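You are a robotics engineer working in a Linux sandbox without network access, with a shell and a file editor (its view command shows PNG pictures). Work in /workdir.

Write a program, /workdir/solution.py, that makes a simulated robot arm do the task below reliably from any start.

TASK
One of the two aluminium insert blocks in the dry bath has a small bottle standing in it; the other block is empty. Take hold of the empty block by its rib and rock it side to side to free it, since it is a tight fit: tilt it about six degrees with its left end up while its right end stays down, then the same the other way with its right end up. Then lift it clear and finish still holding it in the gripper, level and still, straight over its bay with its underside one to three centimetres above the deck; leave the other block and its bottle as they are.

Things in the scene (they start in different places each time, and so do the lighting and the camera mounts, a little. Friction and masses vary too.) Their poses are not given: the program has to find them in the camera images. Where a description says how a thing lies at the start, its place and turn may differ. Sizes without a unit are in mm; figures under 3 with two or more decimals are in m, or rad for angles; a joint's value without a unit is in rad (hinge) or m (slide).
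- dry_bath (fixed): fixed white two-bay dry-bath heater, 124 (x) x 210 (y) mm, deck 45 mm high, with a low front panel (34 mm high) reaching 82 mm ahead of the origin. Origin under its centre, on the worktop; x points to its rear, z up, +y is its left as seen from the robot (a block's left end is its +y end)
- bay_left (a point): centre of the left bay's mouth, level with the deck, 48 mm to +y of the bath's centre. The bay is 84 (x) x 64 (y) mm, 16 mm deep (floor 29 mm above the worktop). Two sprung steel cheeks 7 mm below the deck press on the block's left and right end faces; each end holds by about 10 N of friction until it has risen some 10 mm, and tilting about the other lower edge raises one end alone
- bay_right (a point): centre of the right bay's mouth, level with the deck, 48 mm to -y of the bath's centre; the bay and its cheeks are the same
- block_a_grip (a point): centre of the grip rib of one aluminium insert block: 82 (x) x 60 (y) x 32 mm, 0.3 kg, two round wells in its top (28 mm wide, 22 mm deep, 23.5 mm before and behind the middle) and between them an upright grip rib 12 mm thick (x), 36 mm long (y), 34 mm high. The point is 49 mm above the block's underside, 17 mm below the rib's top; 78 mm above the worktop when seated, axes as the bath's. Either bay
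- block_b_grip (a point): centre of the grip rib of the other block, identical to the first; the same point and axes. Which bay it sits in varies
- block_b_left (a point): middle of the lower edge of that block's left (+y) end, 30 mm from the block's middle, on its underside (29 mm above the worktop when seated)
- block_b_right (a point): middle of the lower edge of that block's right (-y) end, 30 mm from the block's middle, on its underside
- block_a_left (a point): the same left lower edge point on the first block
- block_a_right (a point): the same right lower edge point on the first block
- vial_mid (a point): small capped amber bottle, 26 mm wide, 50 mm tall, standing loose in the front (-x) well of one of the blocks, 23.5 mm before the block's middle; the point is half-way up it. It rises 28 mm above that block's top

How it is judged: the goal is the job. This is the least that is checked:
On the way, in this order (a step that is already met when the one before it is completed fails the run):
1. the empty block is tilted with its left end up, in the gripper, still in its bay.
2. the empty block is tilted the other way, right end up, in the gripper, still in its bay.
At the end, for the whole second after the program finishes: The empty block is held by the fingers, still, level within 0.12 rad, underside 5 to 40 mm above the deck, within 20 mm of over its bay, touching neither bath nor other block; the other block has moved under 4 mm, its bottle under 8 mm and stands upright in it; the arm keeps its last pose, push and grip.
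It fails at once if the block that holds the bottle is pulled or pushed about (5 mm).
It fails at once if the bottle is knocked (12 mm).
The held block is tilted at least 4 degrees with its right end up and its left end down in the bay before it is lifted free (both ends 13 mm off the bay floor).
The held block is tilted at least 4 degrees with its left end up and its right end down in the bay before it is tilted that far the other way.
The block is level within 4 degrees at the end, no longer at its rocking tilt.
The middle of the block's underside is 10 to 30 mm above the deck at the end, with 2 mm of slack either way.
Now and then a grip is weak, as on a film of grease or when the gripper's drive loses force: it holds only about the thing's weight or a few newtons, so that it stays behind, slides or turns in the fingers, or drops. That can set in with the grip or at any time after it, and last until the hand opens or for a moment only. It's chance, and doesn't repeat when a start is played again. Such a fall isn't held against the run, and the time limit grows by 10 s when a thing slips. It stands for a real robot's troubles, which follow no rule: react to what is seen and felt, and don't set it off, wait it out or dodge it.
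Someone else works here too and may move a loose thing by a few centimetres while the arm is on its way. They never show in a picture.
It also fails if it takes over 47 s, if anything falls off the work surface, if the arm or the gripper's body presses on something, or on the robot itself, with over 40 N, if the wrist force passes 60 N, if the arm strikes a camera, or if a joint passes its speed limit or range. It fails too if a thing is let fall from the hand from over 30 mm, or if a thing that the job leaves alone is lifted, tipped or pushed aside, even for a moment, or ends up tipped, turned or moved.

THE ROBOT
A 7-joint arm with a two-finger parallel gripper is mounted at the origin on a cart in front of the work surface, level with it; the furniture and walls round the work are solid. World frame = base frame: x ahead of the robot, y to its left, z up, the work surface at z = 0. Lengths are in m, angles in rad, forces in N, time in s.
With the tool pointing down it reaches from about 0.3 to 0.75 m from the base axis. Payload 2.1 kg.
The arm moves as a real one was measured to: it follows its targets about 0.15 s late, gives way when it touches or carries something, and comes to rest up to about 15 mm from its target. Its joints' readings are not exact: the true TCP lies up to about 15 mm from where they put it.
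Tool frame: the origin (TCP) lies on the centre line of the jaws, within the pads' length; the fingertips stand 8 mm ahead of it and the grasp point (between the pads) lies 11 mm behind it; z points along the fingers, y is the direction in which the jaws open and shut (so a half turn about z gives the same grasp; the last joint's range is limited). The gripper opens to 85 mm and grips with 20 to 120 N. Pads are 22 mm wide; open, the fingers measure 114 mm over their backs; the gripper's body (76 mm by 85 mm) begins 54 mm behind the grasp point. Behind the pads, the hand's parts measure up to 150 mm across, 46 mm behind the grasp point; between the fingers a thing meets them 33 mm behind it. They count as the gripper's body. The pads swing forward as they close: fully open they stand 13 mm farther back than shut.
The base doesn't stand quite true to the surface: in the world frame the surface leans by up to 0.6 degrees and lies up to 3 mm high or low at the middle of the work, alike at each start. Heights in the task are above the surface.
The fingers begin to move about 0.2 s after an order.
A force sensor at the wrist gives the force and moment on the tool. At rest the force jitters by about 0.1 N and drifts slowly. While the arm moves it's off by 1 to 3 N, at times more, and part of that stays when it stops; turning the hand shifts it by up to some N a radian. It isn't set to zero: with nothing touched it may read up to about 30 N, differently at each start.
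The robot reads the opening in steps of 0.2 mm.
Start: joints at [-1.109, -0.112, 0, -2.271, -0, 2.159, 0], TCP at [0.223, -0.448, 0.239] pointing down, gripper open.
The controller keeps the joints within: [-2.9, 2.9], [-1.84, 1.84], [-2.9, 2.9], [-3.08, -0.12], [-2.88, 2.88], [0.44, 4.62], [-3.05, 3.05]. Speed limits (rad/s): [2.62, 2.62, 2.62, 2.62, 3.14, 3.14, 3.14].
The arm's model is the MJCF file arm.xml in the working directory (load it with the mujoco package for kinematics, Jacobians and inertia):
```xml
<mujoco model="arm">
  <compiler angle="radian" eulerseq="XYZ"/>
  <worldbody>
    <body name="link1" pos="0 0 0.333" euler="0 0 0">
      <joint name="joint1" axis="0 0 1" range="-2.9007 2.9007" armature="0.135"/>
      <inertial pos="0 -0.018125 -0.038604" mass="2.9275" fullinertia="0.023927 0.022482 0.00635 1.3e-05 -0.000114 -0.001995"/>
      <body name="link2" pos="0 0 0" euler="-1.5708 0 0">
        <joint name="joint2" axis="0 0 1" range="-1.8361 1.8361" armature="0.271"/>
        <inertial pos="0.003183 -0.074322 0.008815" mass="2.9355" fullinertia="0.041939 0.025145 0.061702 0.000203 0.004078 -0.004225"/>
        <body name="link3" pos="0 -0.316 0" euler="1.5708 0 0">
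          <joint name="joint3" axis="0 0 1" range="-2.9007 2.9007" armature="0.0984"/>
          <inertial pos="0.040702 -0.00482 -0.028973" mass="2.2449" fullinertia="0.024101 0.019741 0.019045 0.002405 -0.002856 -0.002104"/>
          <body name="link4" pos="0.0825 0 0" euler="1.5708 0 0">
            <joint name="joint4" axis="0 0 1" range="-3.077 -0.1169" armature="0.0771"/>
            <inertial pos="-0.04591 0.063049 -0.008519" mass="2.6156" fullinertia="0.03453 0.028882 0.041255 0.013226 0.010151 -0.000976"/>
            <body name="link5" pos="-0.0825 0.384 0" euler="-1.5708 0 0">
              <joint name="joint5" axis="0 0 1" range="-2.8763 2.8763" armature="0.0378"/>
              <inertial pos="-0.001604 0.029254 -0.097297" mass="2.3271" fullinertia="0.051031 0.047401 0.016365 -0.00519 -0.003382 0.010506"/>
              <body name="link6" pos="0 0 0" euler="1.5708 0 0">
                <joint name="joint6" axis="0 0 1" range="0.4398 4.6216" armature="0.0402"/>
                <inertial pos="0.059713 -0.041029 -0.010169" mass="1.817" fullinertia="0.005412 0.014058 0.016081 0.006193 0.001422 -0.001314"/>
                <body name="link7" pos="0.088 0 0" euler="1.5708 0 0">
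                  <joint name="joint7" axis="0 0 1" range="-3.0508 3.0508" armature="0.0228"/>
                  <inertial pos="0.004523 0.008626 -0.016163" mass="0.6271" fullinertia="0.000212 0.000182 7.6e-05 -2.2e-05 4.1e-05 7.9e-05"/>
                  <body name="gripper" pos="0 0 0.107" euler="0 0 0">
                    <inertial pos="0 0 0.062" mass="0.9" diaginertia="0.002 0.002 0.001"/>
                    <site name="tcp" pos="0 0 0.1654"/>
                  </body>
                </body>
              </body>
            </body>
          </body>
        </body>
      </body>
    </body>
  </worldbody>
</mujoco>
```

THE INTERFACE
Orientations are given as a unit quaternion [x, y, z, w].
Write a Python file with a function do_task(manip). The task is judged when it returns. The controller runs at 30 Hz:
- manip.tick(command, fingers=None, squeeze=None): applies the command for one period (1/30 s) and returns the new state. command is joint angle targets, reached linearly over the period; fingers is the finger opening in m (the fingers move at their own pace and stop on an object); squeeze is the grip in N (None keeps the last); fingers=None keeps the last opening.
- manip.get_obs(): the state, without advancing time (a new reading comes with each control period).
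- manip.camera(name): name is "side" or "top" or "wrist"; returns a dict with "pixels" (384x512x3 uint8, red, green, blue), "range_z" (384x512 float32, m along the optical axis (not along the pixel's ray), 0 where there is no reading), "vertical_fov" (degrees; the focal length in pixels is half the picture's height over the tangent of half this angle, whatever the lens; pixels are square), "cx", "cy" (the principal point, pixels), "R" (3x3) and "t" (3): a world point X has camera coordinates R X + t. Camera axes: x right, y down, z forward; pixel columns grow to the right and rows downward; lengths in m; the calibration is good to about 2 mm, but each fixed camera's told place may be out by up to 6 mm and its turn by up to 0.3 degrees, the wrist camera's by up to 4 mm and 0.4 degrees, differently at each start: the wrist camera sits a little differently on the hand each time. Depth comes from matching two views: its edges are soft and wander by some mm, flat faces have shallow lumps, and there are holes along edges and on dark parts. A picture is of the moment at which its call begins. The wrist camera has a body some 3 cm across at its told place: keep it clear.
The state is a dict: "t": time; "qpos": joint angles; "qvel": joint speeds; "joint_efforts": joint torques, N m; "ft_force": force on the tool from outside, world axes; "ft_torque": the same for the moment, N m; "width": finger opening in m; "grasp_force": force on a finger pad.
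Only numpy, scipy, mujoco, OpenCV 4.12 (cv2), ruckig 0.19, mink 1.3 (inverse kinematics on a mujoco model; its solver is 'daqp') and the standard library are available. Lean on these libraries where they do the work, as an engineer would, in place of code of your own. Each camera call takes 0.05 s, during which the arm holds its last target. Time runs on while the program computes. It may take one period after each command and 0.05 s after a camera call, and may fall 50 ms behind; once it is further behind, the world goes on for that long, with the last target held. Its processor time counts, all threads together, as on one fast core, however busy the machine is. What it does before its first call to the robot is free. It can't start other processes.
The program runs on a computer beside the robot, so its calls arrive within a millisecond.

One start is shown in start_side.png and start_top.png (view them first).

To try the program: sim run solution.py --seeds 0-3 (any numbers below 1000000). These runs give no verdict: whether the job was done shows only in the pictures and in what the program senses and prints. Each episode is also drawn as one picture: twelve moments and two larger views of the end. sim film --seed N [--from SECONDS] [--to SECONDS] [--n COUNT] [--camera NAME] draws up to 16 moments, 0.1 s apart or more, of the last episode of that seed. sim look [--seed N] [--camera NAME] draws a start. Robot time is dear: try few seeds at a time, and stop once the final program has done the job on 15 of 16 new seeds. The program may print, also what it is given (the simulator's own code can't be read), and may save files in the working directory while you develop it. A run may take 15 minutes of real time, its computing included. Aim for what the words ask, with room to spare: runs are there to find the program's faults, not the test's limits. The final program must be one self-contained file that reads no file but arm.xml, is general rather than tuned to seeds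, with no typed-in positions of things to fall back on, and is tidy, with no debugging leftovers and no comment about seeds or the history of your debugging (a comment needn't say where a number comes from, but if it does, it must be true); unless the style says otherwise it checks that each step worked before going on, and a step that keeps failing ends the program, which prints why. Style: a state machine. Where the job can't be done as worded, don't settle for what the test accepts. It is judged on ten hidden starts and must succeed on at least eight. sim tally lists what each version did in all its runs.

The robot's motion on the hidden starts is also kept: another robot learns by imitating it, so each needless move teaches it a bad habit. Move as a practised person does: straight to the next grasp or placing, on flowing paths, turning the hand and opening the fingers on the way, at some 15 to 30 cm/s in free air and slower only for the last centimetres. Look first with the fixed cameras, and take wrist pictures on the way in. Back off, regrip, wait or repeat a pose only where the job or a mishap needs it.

View /workdir/start_side.png

View /workdir/start_top.png

```bash
cd /workdir; ls -la; sim --help; sim run --help; sim look --help; sim film --help; python -V; nproc
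```

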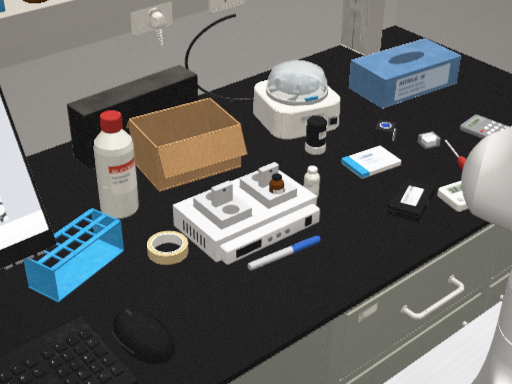

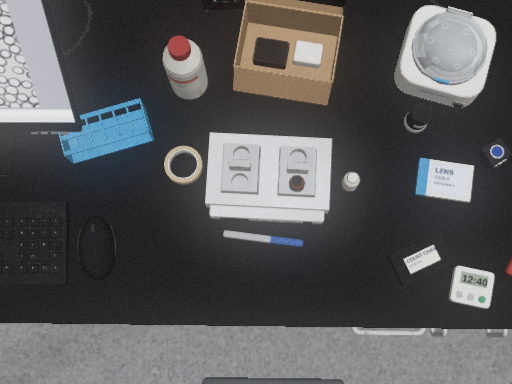

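```text
total 656
drwxr-xr-x  3 agent agent   4096 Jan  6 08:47 .
drwxr-xr-x 23 root  root    4096 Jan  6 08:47 ..
-rw-r--r--  1 agent agent   2521 Jan  1  1970 arm.xml
drwxr-xr-x  2 agent agent   4096 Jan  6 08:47 pics
-rw-r--r--  1 agent agent 332332 Jan  1  1970 start_side.png
-rw-r--r--  1 agent agent 317451 Jan  1  1970 start_top.png
usage: sim [-h] {run,look,film,tally} ...

positional arguments:
  {run,look,film,tally}

options:
  -h, --help            show this help message and exit
usage: sim run [-h] [--seeds SEEDS] [--film] program

positional arguments:
  program

options:
  -h, --help     show this help message and exit
  --seeds SEEDS
  --film
usage: sim look [-h] [--seed SEED] [--camera CAMERA]

options:
  -h, --help       show this help message and exit
  --seed SEED
  --camera CAMERA
usage: sim film [-h] [--seed SEED] [--from START] [--to STOP] [--n N]
                [--camera CAMERA]

options:
  -h, --help       show this help message and exit
  --seed SEED
  --from START
  --to STOP
  --n N
  --camera CAMERA
Python 3.13.15
4
```

```bash
cd /workdir; mkdir -p dev; cat > dev/cap.py <<'E'
import numpy as np, pickle, os, glob
def do_task(m):
    d={c:m.camera(c) for c in ("side","top","wrist")}
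    d['obs']=m.get_obs()
    n=len(glob.glob('/workdir/dev/cap*.pkl'))
    pickle.dump(d,open(f'/workdir/dev/cap{n}.pkl','wb'))
    print(d['obs'])
    for c in ("side","top","wrist"):
        k=d[c]; print(c,k['vertical_fov'],k['cx'],k['cy'],np.round(k['R'],3).tolist(),-np.array(k['R']).T@k['t'])
E
time sim run dev/cap.py --seeds 0-5; ls pics dev
```

```text
seed 0: ran (1.45 s)
  peaks (forces smoothed over 0.04 s; joint_speed as a share of its limit): {'wrist_N': 0.05, 'joint_speed': 0.0}
  printed:
    {'t': 0.15, 'qpos': array([-1.10901472e+00, -1.08184134e-01, -3.19305996e-06, -2.27019006e+00,
           -2.02039987e-06,  2.15929868e+00,  5.38076474e-06]), 'qvel': array([-0.00086111, -0.00073886,  0.00039133, -0.00022772,  0.00073924,
           -0.00036568,  0.00042303]), 'joint_efforts': array([-6.98189565e-02, -2.78069844e+01, -9.85226846e-02,  2.29720614e+01,
            6.78052403e-01,  2.53610418e+00,  8.70064756e-03]), 'ft_force': array([  7.03980068,  13.66887418, -22.77755049]), 'ft_torque': array([ 0.39615226, -0.04566937,  0.10959793]), 'grasp_force': 0.0, 'width': 0.085374}
    side 26.426993944038486 269.6124321065332 196.935119500902 [[-0.687, -0.727, -0.012], [-0.391, 0.383, -0.837], [0.613, -0.57, -0.547]] [-0.32759809  0.76239437  0.80016157]
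    top 26.9708421756052 257.60362798774327 189.69171529758574 [[0.003, -1.0, 0.011], [-0.982, -0.005, -0.191], [0.191, -0.01, -0.982]] [0.25745239 0.04554479 1.3646612 ]
    wrist 48.48228205444354 256.075081521719 183.96439503136796 [[0.895, 0.445, 0.0], [0.428, -0.86, 0.279], [0.124, -0.25, -0.96]] [ 0.1850706  -0.38771407  0.37331384]
seed 1: ran (1.45 s)
  peaks (forces smoothed over 0.04 s; joint_speed as a share of its limit): {'wrist_N': 0.05, 'joint_speed': 0.0}
  printed:
    {'t': 0.15, 'qpos': array([-1.10900895e+00, -1.08195182e-01, -4.51265883e-06, -2.27019379e+00,
           -3.06848174e-06,  2.15929025e+00,  1.15249324e-05]), 'qvel': array([-5.28018380e-04, -4.00229836e-04,  5.83954184e-04,  8.92784571e-04,
            6.72423552e-05,  8.76717945e-04,  9.12405940e-05]), 'joint_efforts': array([ 6.29097490e-03, -2.77192623e+01, -1.13728187e-01,  2.31238248e+01,
            6.47916776e-01,  2.42613470e+00, -6.31224162e-02]), 'ft_force': array([  2.04197794, -12.86478423,  -5.85617379]), 'ft_torque': array([ 0.01941401,  0.00955919, -0.01147338]), 'grasp_force': 0.0, 'width': 0.085374}
    side 26.426993944038486 269.6124321065332 196.935119500902 [[-0.699, -0.715, -0.004], [-0.402, 0.398, -0.825], [0.592, -0.575, -0.566]] [-0.31014869  0.76757512  0.82342292]
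    top 26.9708421756052 257.60362798774327 189.69171529758574 [[-0.019, -1.0, 0.012], [-0.986, 0.017, -0.167], [0.167, -0.015, -0.986]] [0.25725403 0.03481804 1.36026343]
    wrist 48.48228205444354 256.075081521719 183.96439503136796 [[0.895, 0.445, 0.0], [0.428, -0.86, 0.279], [0.124, -0.25, -0.96]] [ 0.18507288 -0.38771324  0.37331299]
seed 2: ran (1.45 s)
  peaks (forces smoothed over 0.04 s; joint_speed as a share of its limit): {'wrist_N': 0.05, 'joint_speed': 0.0}
  printed:
    {'t': 0.15, 'qpos': array([-1.10900485e+00, -1.08194453e-01, -8.18680326e-06, -2.27019839e+00,
            1.41071462e-06,  2.15929724e+00, -7.62316287e-06]), 'qvel': array([-0.0002459 , -0.0001663 ,  0.00066301,  0.00033035,  0.00052106,
           -0.00023022,  0.00017833]), 'joint_efforts': array([-6.95963405e-03, -2.77942202e+01, -1.65867863e-01,  2.30399760e+01,
            6.70925261e-01,  2.42857018e+00,  3.44345127e-02]), 'ft_force': array([ -0.58343256,  -4.90131639, -19.51332401]), 'ft_torque': array([ 0.15948686, -0.27666282,  0.07111216]), 'grasp_force': 0.0, 'width': 0.085374}
    side 26.426993944038486 269.6124321065332 196.935119500902 [[-0.676, -0.736, -0.021], [-0.398, 0.389, -0.831], [0.62, -0.554, -0.556]] [-0.30504171  0.76248276  0.81858044]
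    top 26.9708421756052 257.60362798774327 189.69171529758574 [[-0.029, -1.0, -0.0], [-0.982, 0.028, -0.186], [0.186, -0.005, -0.982]] [0.24336085 0.02752845 1.3891137 ]
    wrist 48.48228205444354 256.075081521719 183.96439503136796 [[0.895, 0.445, 0.0], [0.428, -0.86, 0.279], [0.124, -0.25, -0.96]] [ 0.18507829 -0.38770855  0.37331392]
seed 3: ran (1.45 s)
  peaks (forces smoothed over 0.04 s; joint_speed as a share of its limit): {'wrist_N': 0.05, 'joint_speed': 0.0}
  printed:
    {'t': 0.15, 'qpos': array([-1.10899125e+00, -1.08192104e-01,  2.80798650e-06, -2.27019453e+00,
           -4.69326150e-06,  2.15929046e+00, -3.09844157e-06]), 'qvel': array([-1.83959198e-04, -4.86383876e-04,  1.11770205e-03,  6.37039240e-04,
            3.13012648e-04, -2.78631257e-04,  2.77281813e-05]), 'joint_efforts': array([-2.33129366e-02, -2.78776531e+01, -1.97696865e-01,  2.29950618e+01,
            7.26161893e-01,  2.50085447e+00,  1.83070538e-02]), 'ft_force': array([ 6.36408193, -0.02023938,  0.54113456]), 'ft_torque': array([-0.01087361, -0.080455  ,  0.0491897 ]), 'grasp_force': 0.0, 'width': 0.085374}
    side 26.426993944038486 269.6124321065332 196.935119500902 [[-0.648, -0.761, 0.028], [-0.441, 0.345, -0.829], [0.621, -0.55, -0.559]] [-0.32806988  0.75999868  0.81516526]
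    top 26.9708421756052 257.60362798774327 189.69171529758574 [[-0.012, -1.0, 0.003], [-0.985, 0.012, -0.174], [0.174, -0.005, -0.985]] [0.25863998 0.02706131 1.38412157]
    wrist 48.48228205444354 256.075081521719 183.96439503136796 [[0.895, 0.445, 0.0], [0.428, -0.86, 0.279], [0.124, -0.25, -0.96]] [ 0.18507331 -0.38771288  0.37331305]
seed 4: ran (1.45 s)
  peaks (forces smoothed over 0.04 s; joint_speed as a share of its limit): {'wrist_N': 0.05, 'joint_speed': 0.0}
  printed:
    {'t': 0.15, 'qpos': array([-1.10899127e+00, -1.08197645e-01,  1.06087710e-05, -2.27018526e+00,
           -7.15071750e-06,  2.15929419e+00, -8.51507243e-06]), 'qvel': array([-4.85984521e-04, -4.87800657e-04,  5.93685671e-04,  4.11596438e-05,
            1.64538524e-05, -5.00967915e-04, -3.21432907e-04]), 'joint_efforts': array([  0.0445728 , -27.74969708,  -0.18438287,  23.13308064,
             0.61953507,   2.47657106,  -0.10897469]), 'ft_force': array([-15.84518314,  -1.33492193,  -4.7213374 ]), 'ft_torque': array([-0.06950166,  0.43569423,  0.10794976]), 'grasp_force': 0.0, 'width': 0.085374}
    side 26.426993944038486 269.6124321065332 196.935119500902 [[-0.669, -0.743, 0.024], [-0.421, 0.351, -0.836], [0.613, -0.569, -0.548]] [-0.32018961  0.76886536  0.82447666]
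    top 26.9708421756052 257.60362798774327 189.69171529758574 [[-0.032, -0.999, 0.01], [-0.981, 0.029, -0.194], [0.194, -0.016, -0.981]] [0.25915819 0.03398772 1.35680743]
    wrist 48.48228205444354 256.075081521719 183.96439503136796 [[0.895, 0.445, 0.0], [0.428, -0.86, 0.279], [0.124, -0.25, -0.96]] [ 0.18507182 -0.38771422  0.37331273]
seed 5: ran (1.45 s)
  peaks (forces smoothed over 0.04 s; joint_speed as a share of its limit): {'wrist_N': 0.05, 'joint_speed': 0.0}
  printed:
    {'t': 0.15, 'qpos': array([-1.10899874e+00, -1.08178719e-01, -2.83791885e-06, -2.27019626e+00,
           -4.54796339e-06,  2.15928493e+00,  3.86138407e-06]), 'qvel': array([-0.00028924, -0.00035872,  0.00075128, -0.00051336,  0.00051147,
           -0.00012185, -0.00038077]), 'joint_efforts': array([-2.12859757e-02, -2.77580857e+01, -1.13218448e-01,  2.30213046e+01,
            6.41909127e-01,  2.39878764e+00, -4.57542668e-02]), 'ft_force': array([  3.03035352, -16.05004923,  -3.05683875]), 'ft_torque': array([-1.08253222, -0.12856941, -0.41131259]), 'grasp_force': 0.0, 'width': 0.085374}
    side 26.426993944038486 269.6124321065332 196.935119500902 [[-0.684, -0.729, -0.017], [-0.405, 0.399, -0.823], [0.607, -0.556, -0.568]] [-0.29810186  0.75808616  0.80844356]
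    top 26.9708421756052 257.60362798774327 189.69171529758574 [[-0.02, -1.0, 0.009], [-0.98, 0.018, -0.2], [0.199, -0.012, -0.98]] [0.2323672  0.0338084  1.38805648]
    wrist 48.48228205444354 256.075081521719 183.96439503136796 [[0.895, 0.445, 0.0], [0.428, -0.86, 0.279], [0.124, -0.25, -0.96]] [ 0.18507702 -0.38770909  0.37331432]
6 run
dev:
cap.py
cap0.pkl
cap1.pkl
cap2.pkl
cap3.pkl
cap4.pkl
cap5.pkl

pics:

real	0m15.354s
user	0m0.033s
sys	0m0.009s
```

```bash
cd /workdir; cat > dev/v.py <<'E'
import numpy as np,pickle,cv2
def cloud(k):
    z=k['range_z'];h,w=z.shape;f=h/2/np.tan(np.radians(k['vertical_fov'])/2)
    u,v=np.meshgrid(np.arange(w),np.arange(h))
    P=np.stack([(u-k['cx'])/f*z,(v-k['cy'])/f*z,z],-1)
    return (P-k['t'])@np.array(k['R']),z>0
if __name__=='__main__':
  for c in('top','side'):
    rows=[]
    for i in range(6):
        k=pickle.load(open(f'dev/cap{i}.pkl','rb'))[c]
        P,ok=cloud(k)
        hm=cv2.applyColorMap(np.clip((P[...,2]+.01)/.12*255,0,255).astype('u1'),cv2.COLORMAP_TURBO);hm[~ok]=0
        rows.append(np.hstack([k['pixels'][...,::-1],hm]))
    cv2.imwrite(f'dev/{c}.png',np.vstack([np.hstack(rows[i:i+2]) for i in(0,2,4)]))
E
python dev/v.py
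```

View /workdir/dev/top.png

View /workdir/dev/side.png

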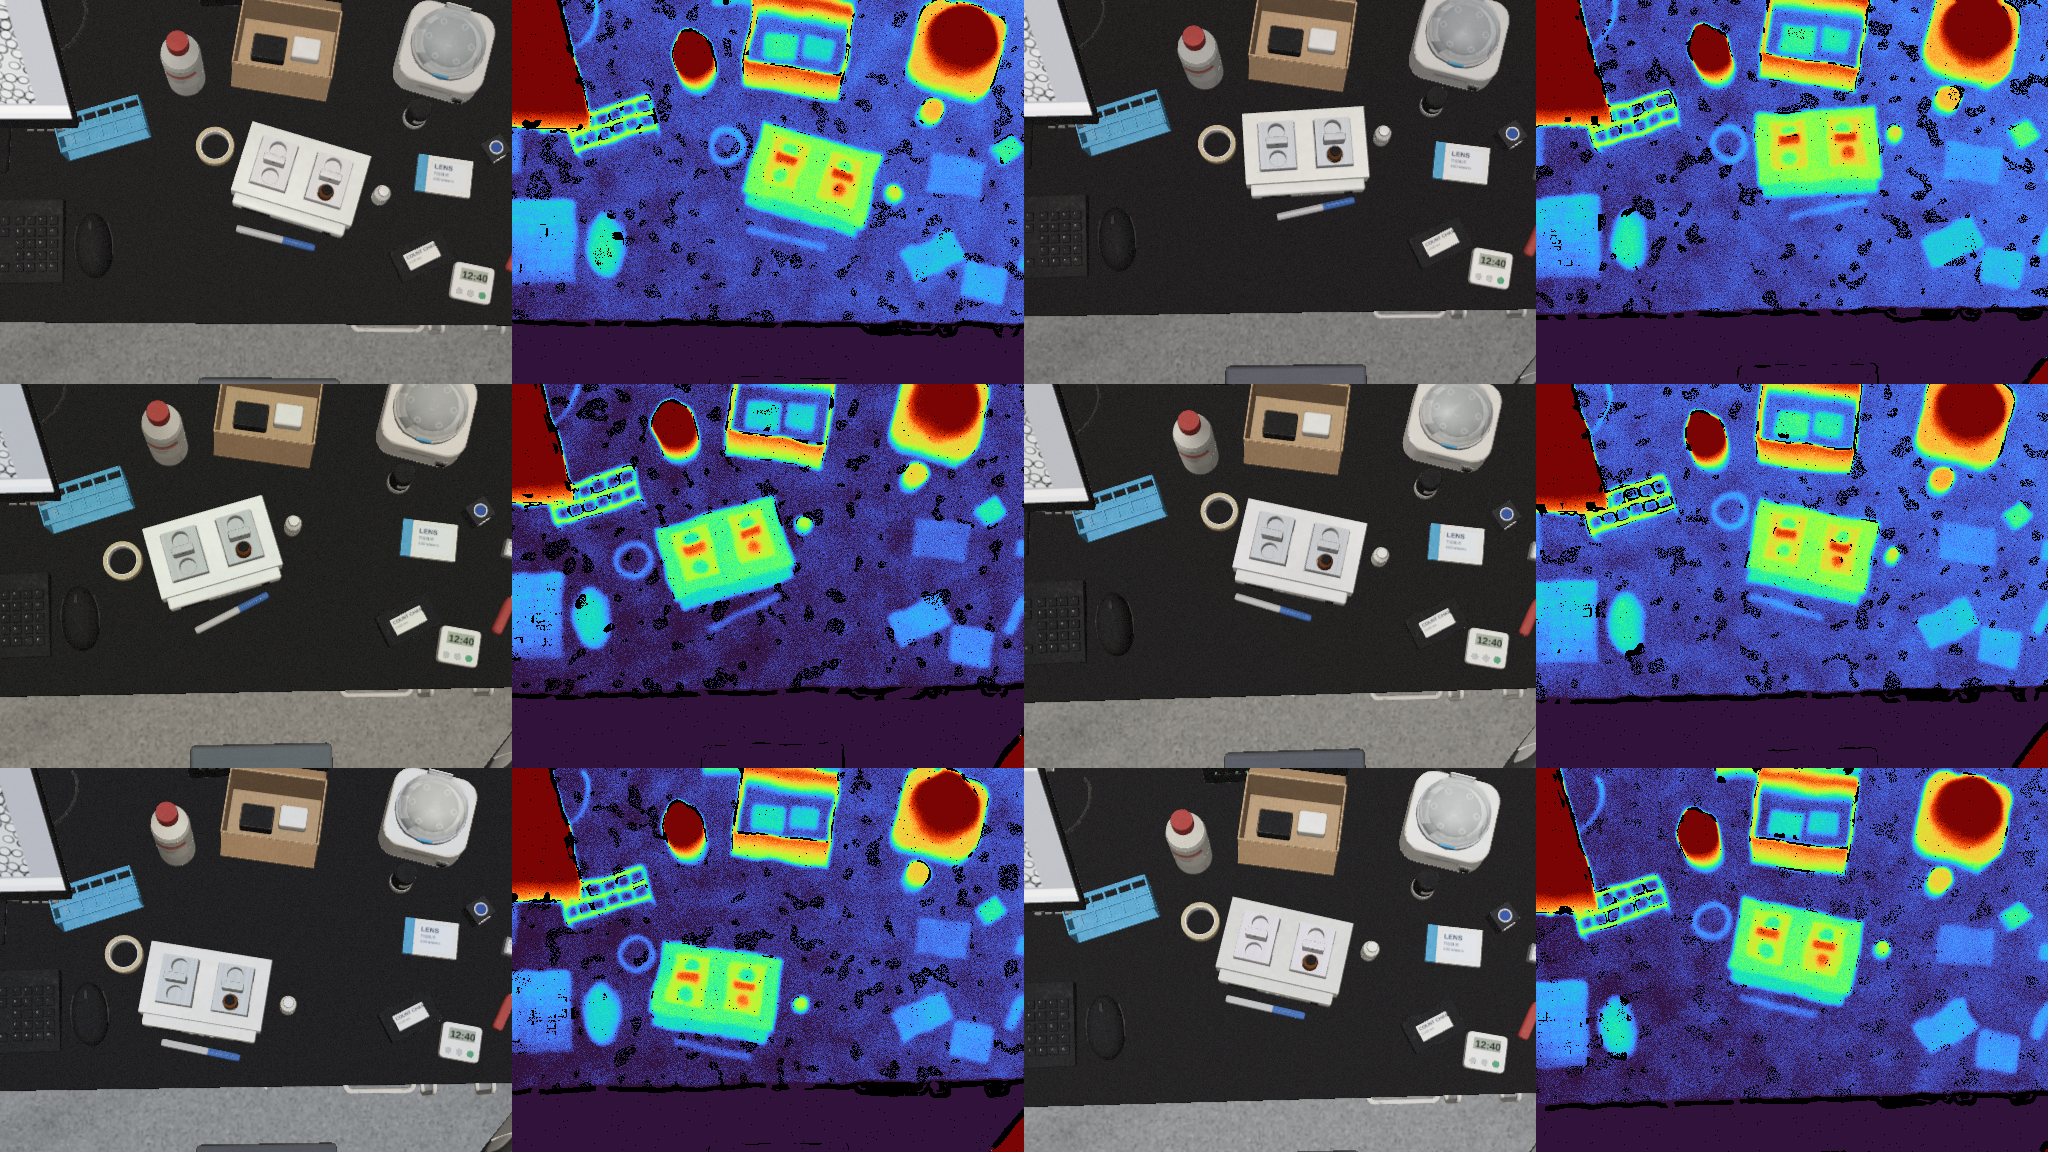

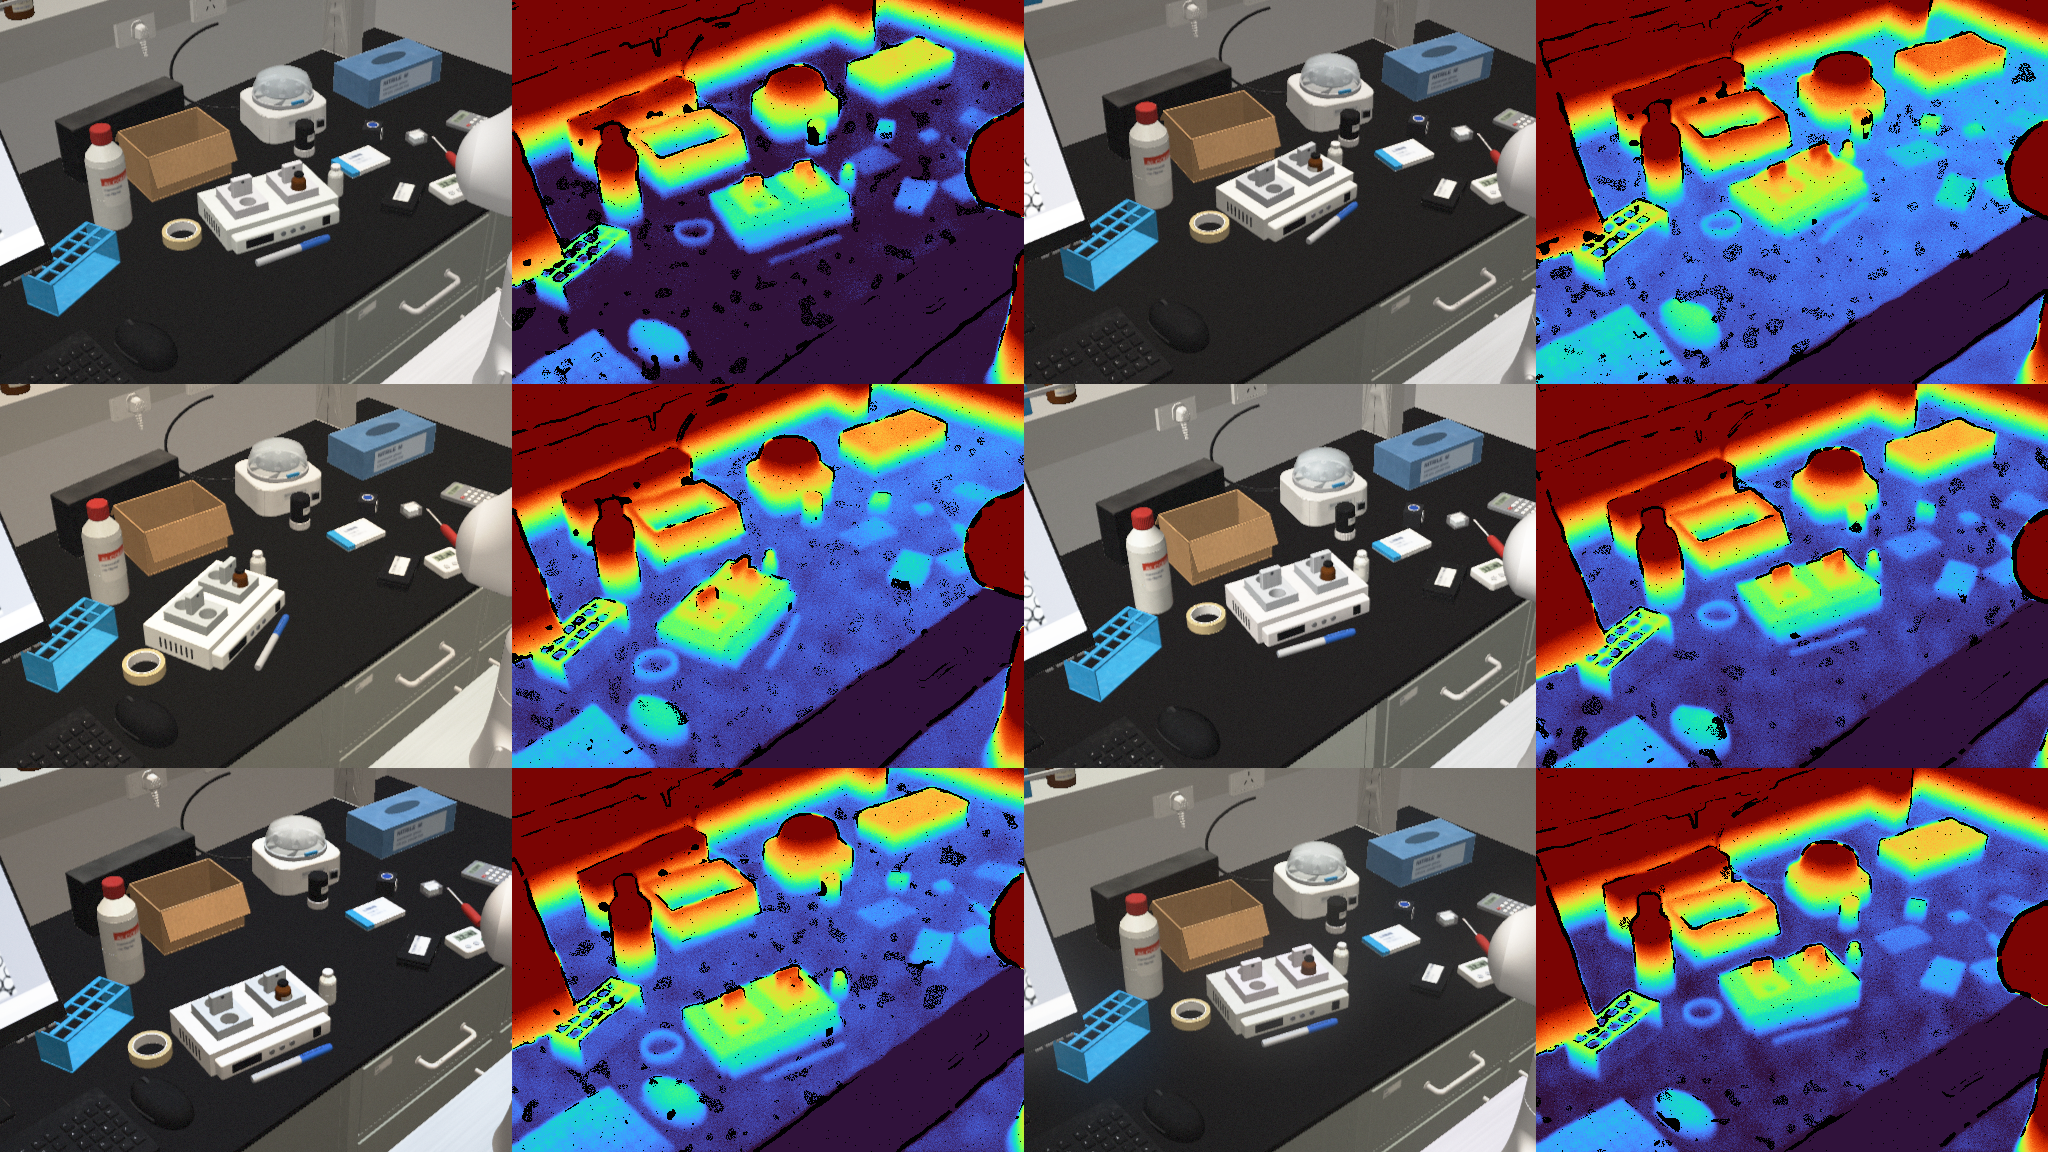

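```bash
cd /workdir; cat > dev/base.py <<'E'
import numpy as np, cv2, mujoco, mink, pickle, glob, time
from scipy.spatial.transform import Rotation as Rot
def cloud(k):
    z=k['range_z'];h,w=z.shape;f=h/2/np.tan(np.radians(k['vertical_fov'])/2)
    u,v=np.meshgrid(np.arange(w),np.arange(h))
    P=np.stack([(u-k['cx'])/f*z,(v-k['cy'])/f*z,z],-1)
    return (P-k['t'])@np.array(k['R']),z>0
def coarse(k):
    P,ok=cloud(k)
    g=k['pixels'].min(2)
    z0=np.median(P[...,2][ok&(abs(P[...,2])<.02)])
    m=(ok&(P[...,2]-z0>.025)&(P[...,2]-z0<.11)).astype('u1')
    m=cv2.morphologyEx(m,cv2.MORPH_CLOSE,np.ones((3,3)))
    n,l,st,_=cv2.connectedComponentsWithStats(m)
    best=None
    for i in range(1,n):
        if st[i,4]<2000: continue
        p=P[(l==i)&ok&(abs(P[...,2]-z0-.045)<.006)]
        if len(p)<500: continue
        c,s,a=cv2.minAreaRect((p[:,:2]*1000).astype('f4'))
        if s[0]>s[1]: s=s[::-1];a+=90
        a=(a+90)%180-90
        e=abs(s[0]-124)+abs(s[1]-210)
        if best is None or e<best[0]: best=(e,np.array(c)/1000,np.radians(a),z0,s)
    return best
M=mujoco.MjModel.from_xml_path('/workdir/arm.xml');D=mujoco.MjData(M)
def fk(q):
    D.qpos[:]=q;mujoco.mj_kinematics(M,D);mujoco.mj_comPos(M,D)
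    J=np.zeros((6,7));mujoco.mj_jacSite(M,D,J[:3],J[3:],0)
    return D.site_xpos[0].copy(),D.site_xmat[0].reshape(3,3).copy(),J
def ik(q,p,R):
    q=q.copy()
    for i in range(30):
        a,b,J=fk(q);e=np.r_[p-a,Rot.from_matrix(R@b.T).as_rotvec()]
        if np.linalg.norm(e)<1e-6:break
        q+=np.linalg.pinv(J)@e
    return q
if __name__=='__main__':
    for i in range(6): print(coarse(pickle.load(open(f'dev/cap{i}.pkl','rb'))['top']))
E
python dev/base.py
cat dev/base.py | sed '/^if __name__/,$d' > dev/hover.py; cat >> dev/hover.py <<'E'
def do_task(m):
    top=m.camera('top'); e,c,yaw,z0,_=coarse(top)
    Rb=Rot.from_euler('z',yaw).as_matrix()
    g=np.r_[c,z0]+Rb@[0,.048,.078]
    Rt=Rb@np.array([[0,-1,0],[-1,0,0],[0,0,-1.]])
    log=[];pics=[]
    s=m.get_obs();q=s['qpos'].copy()
    def go(p,R,T,fing=None):
        nonlocal q
        p0,R0,_=fk(q);rv=Rot.from_matrix(R@R0.T).as_rotvec();n=int(T*30)
        for i in range(1,n+1):
            u=i/n;u=u**3*(10-15*u+6*u*u)
            q=ik(q,p0+(p-p0)*u,Rot.from_rotvec(rv*u).as_matrix()@R0)
            log.append((q.copy(),m.tick(q,fing)))
    def hold(T):
        for i in range(int(T*30)): log.append((q.copy(),m.tick(q)))
    def pic(): 
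        o=m.get_obs();pics.append((o,m.camera('wrist')))
    go(g+[0,0,.14],Rt,2.5,.04);pic();hold(.6);pic()
    go(g+[0,0,.09],Rt,.8);hold(.5);pic()
    go(g+[0,0,.055],Rt,.8);hold(.5);pic()
    go(g+[0,0,.055],Rot.from_rotvec(Rb[:,0]*.1).as_matrix()@Rt,1,0.012);hold(.7);pic()
    n=len(glob.glob('/workdir/dev/hov*.pkl'))
    pickle.dump(dict(log=log,pics=pics,top=top,g=g,yaw=yaw),open(f'/workdir/dev/hov{n}.pkl','wb'))
E
sim run dev/hover.py --seeds 6-7
```

```text
(14.437759399414062, array([ 0.53704138, -0.03800317]), np.float64(-0.27317095249573325), np.float64(0.0003442367904665266), (138.15293884277344, 209.71517944335938))
(16.142654418945312, array([ 0.56375531, -0.02122651]), np.float64(0.05361986068343841), np.float64(0.0017875682472235938), (140.0309600830078, 210.1116943359375))
(18.125030517578125, array([0.52234894, 0.09059413]), np.float64(0.28001993702914457), np.float64(-0.004616607653653326), (138.5268096923828, 206.4017791748047))
(17.937225341796875, array([ 0.53923114, -0.01051244]), np.float64(-0.22751265350297878), np.float64(0.0017280519990251497), (141.90646362304688, 210.03076171875))
(16.976486206054688, array([0.45377463, 0.11016376]), np.float64(-0.1687674477555204), np.float64(-0.003441880376974127), (139.57931518554688, 208.6028289794922))
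(14.876708984375, array([0.53523096, 0.00939845]), np.float64(-0.24327217556963168), np.float64(-0.002885373825504904), (138.2415008544922, 209.3647918701172))
seed 6: ran (9.0 s)
  peaks (forces smoothed over 0.04 s; joint_speed as a share of its limit): {'wrist_N': 1.01, 'joint_speed': 0.37}
seed 7: ran (9.0 s)
  peaks (forces smoothed over 0.04 s; joint_speed as a share of its limit): {'wrist_N': 1.07, 'joint_speed': 0.35}
seed 6 drawn, picture: /workdir/pics/film_8_6.png
seed 7 drawn, picture: /workdir/pics/film_8_7.png
2 run
```

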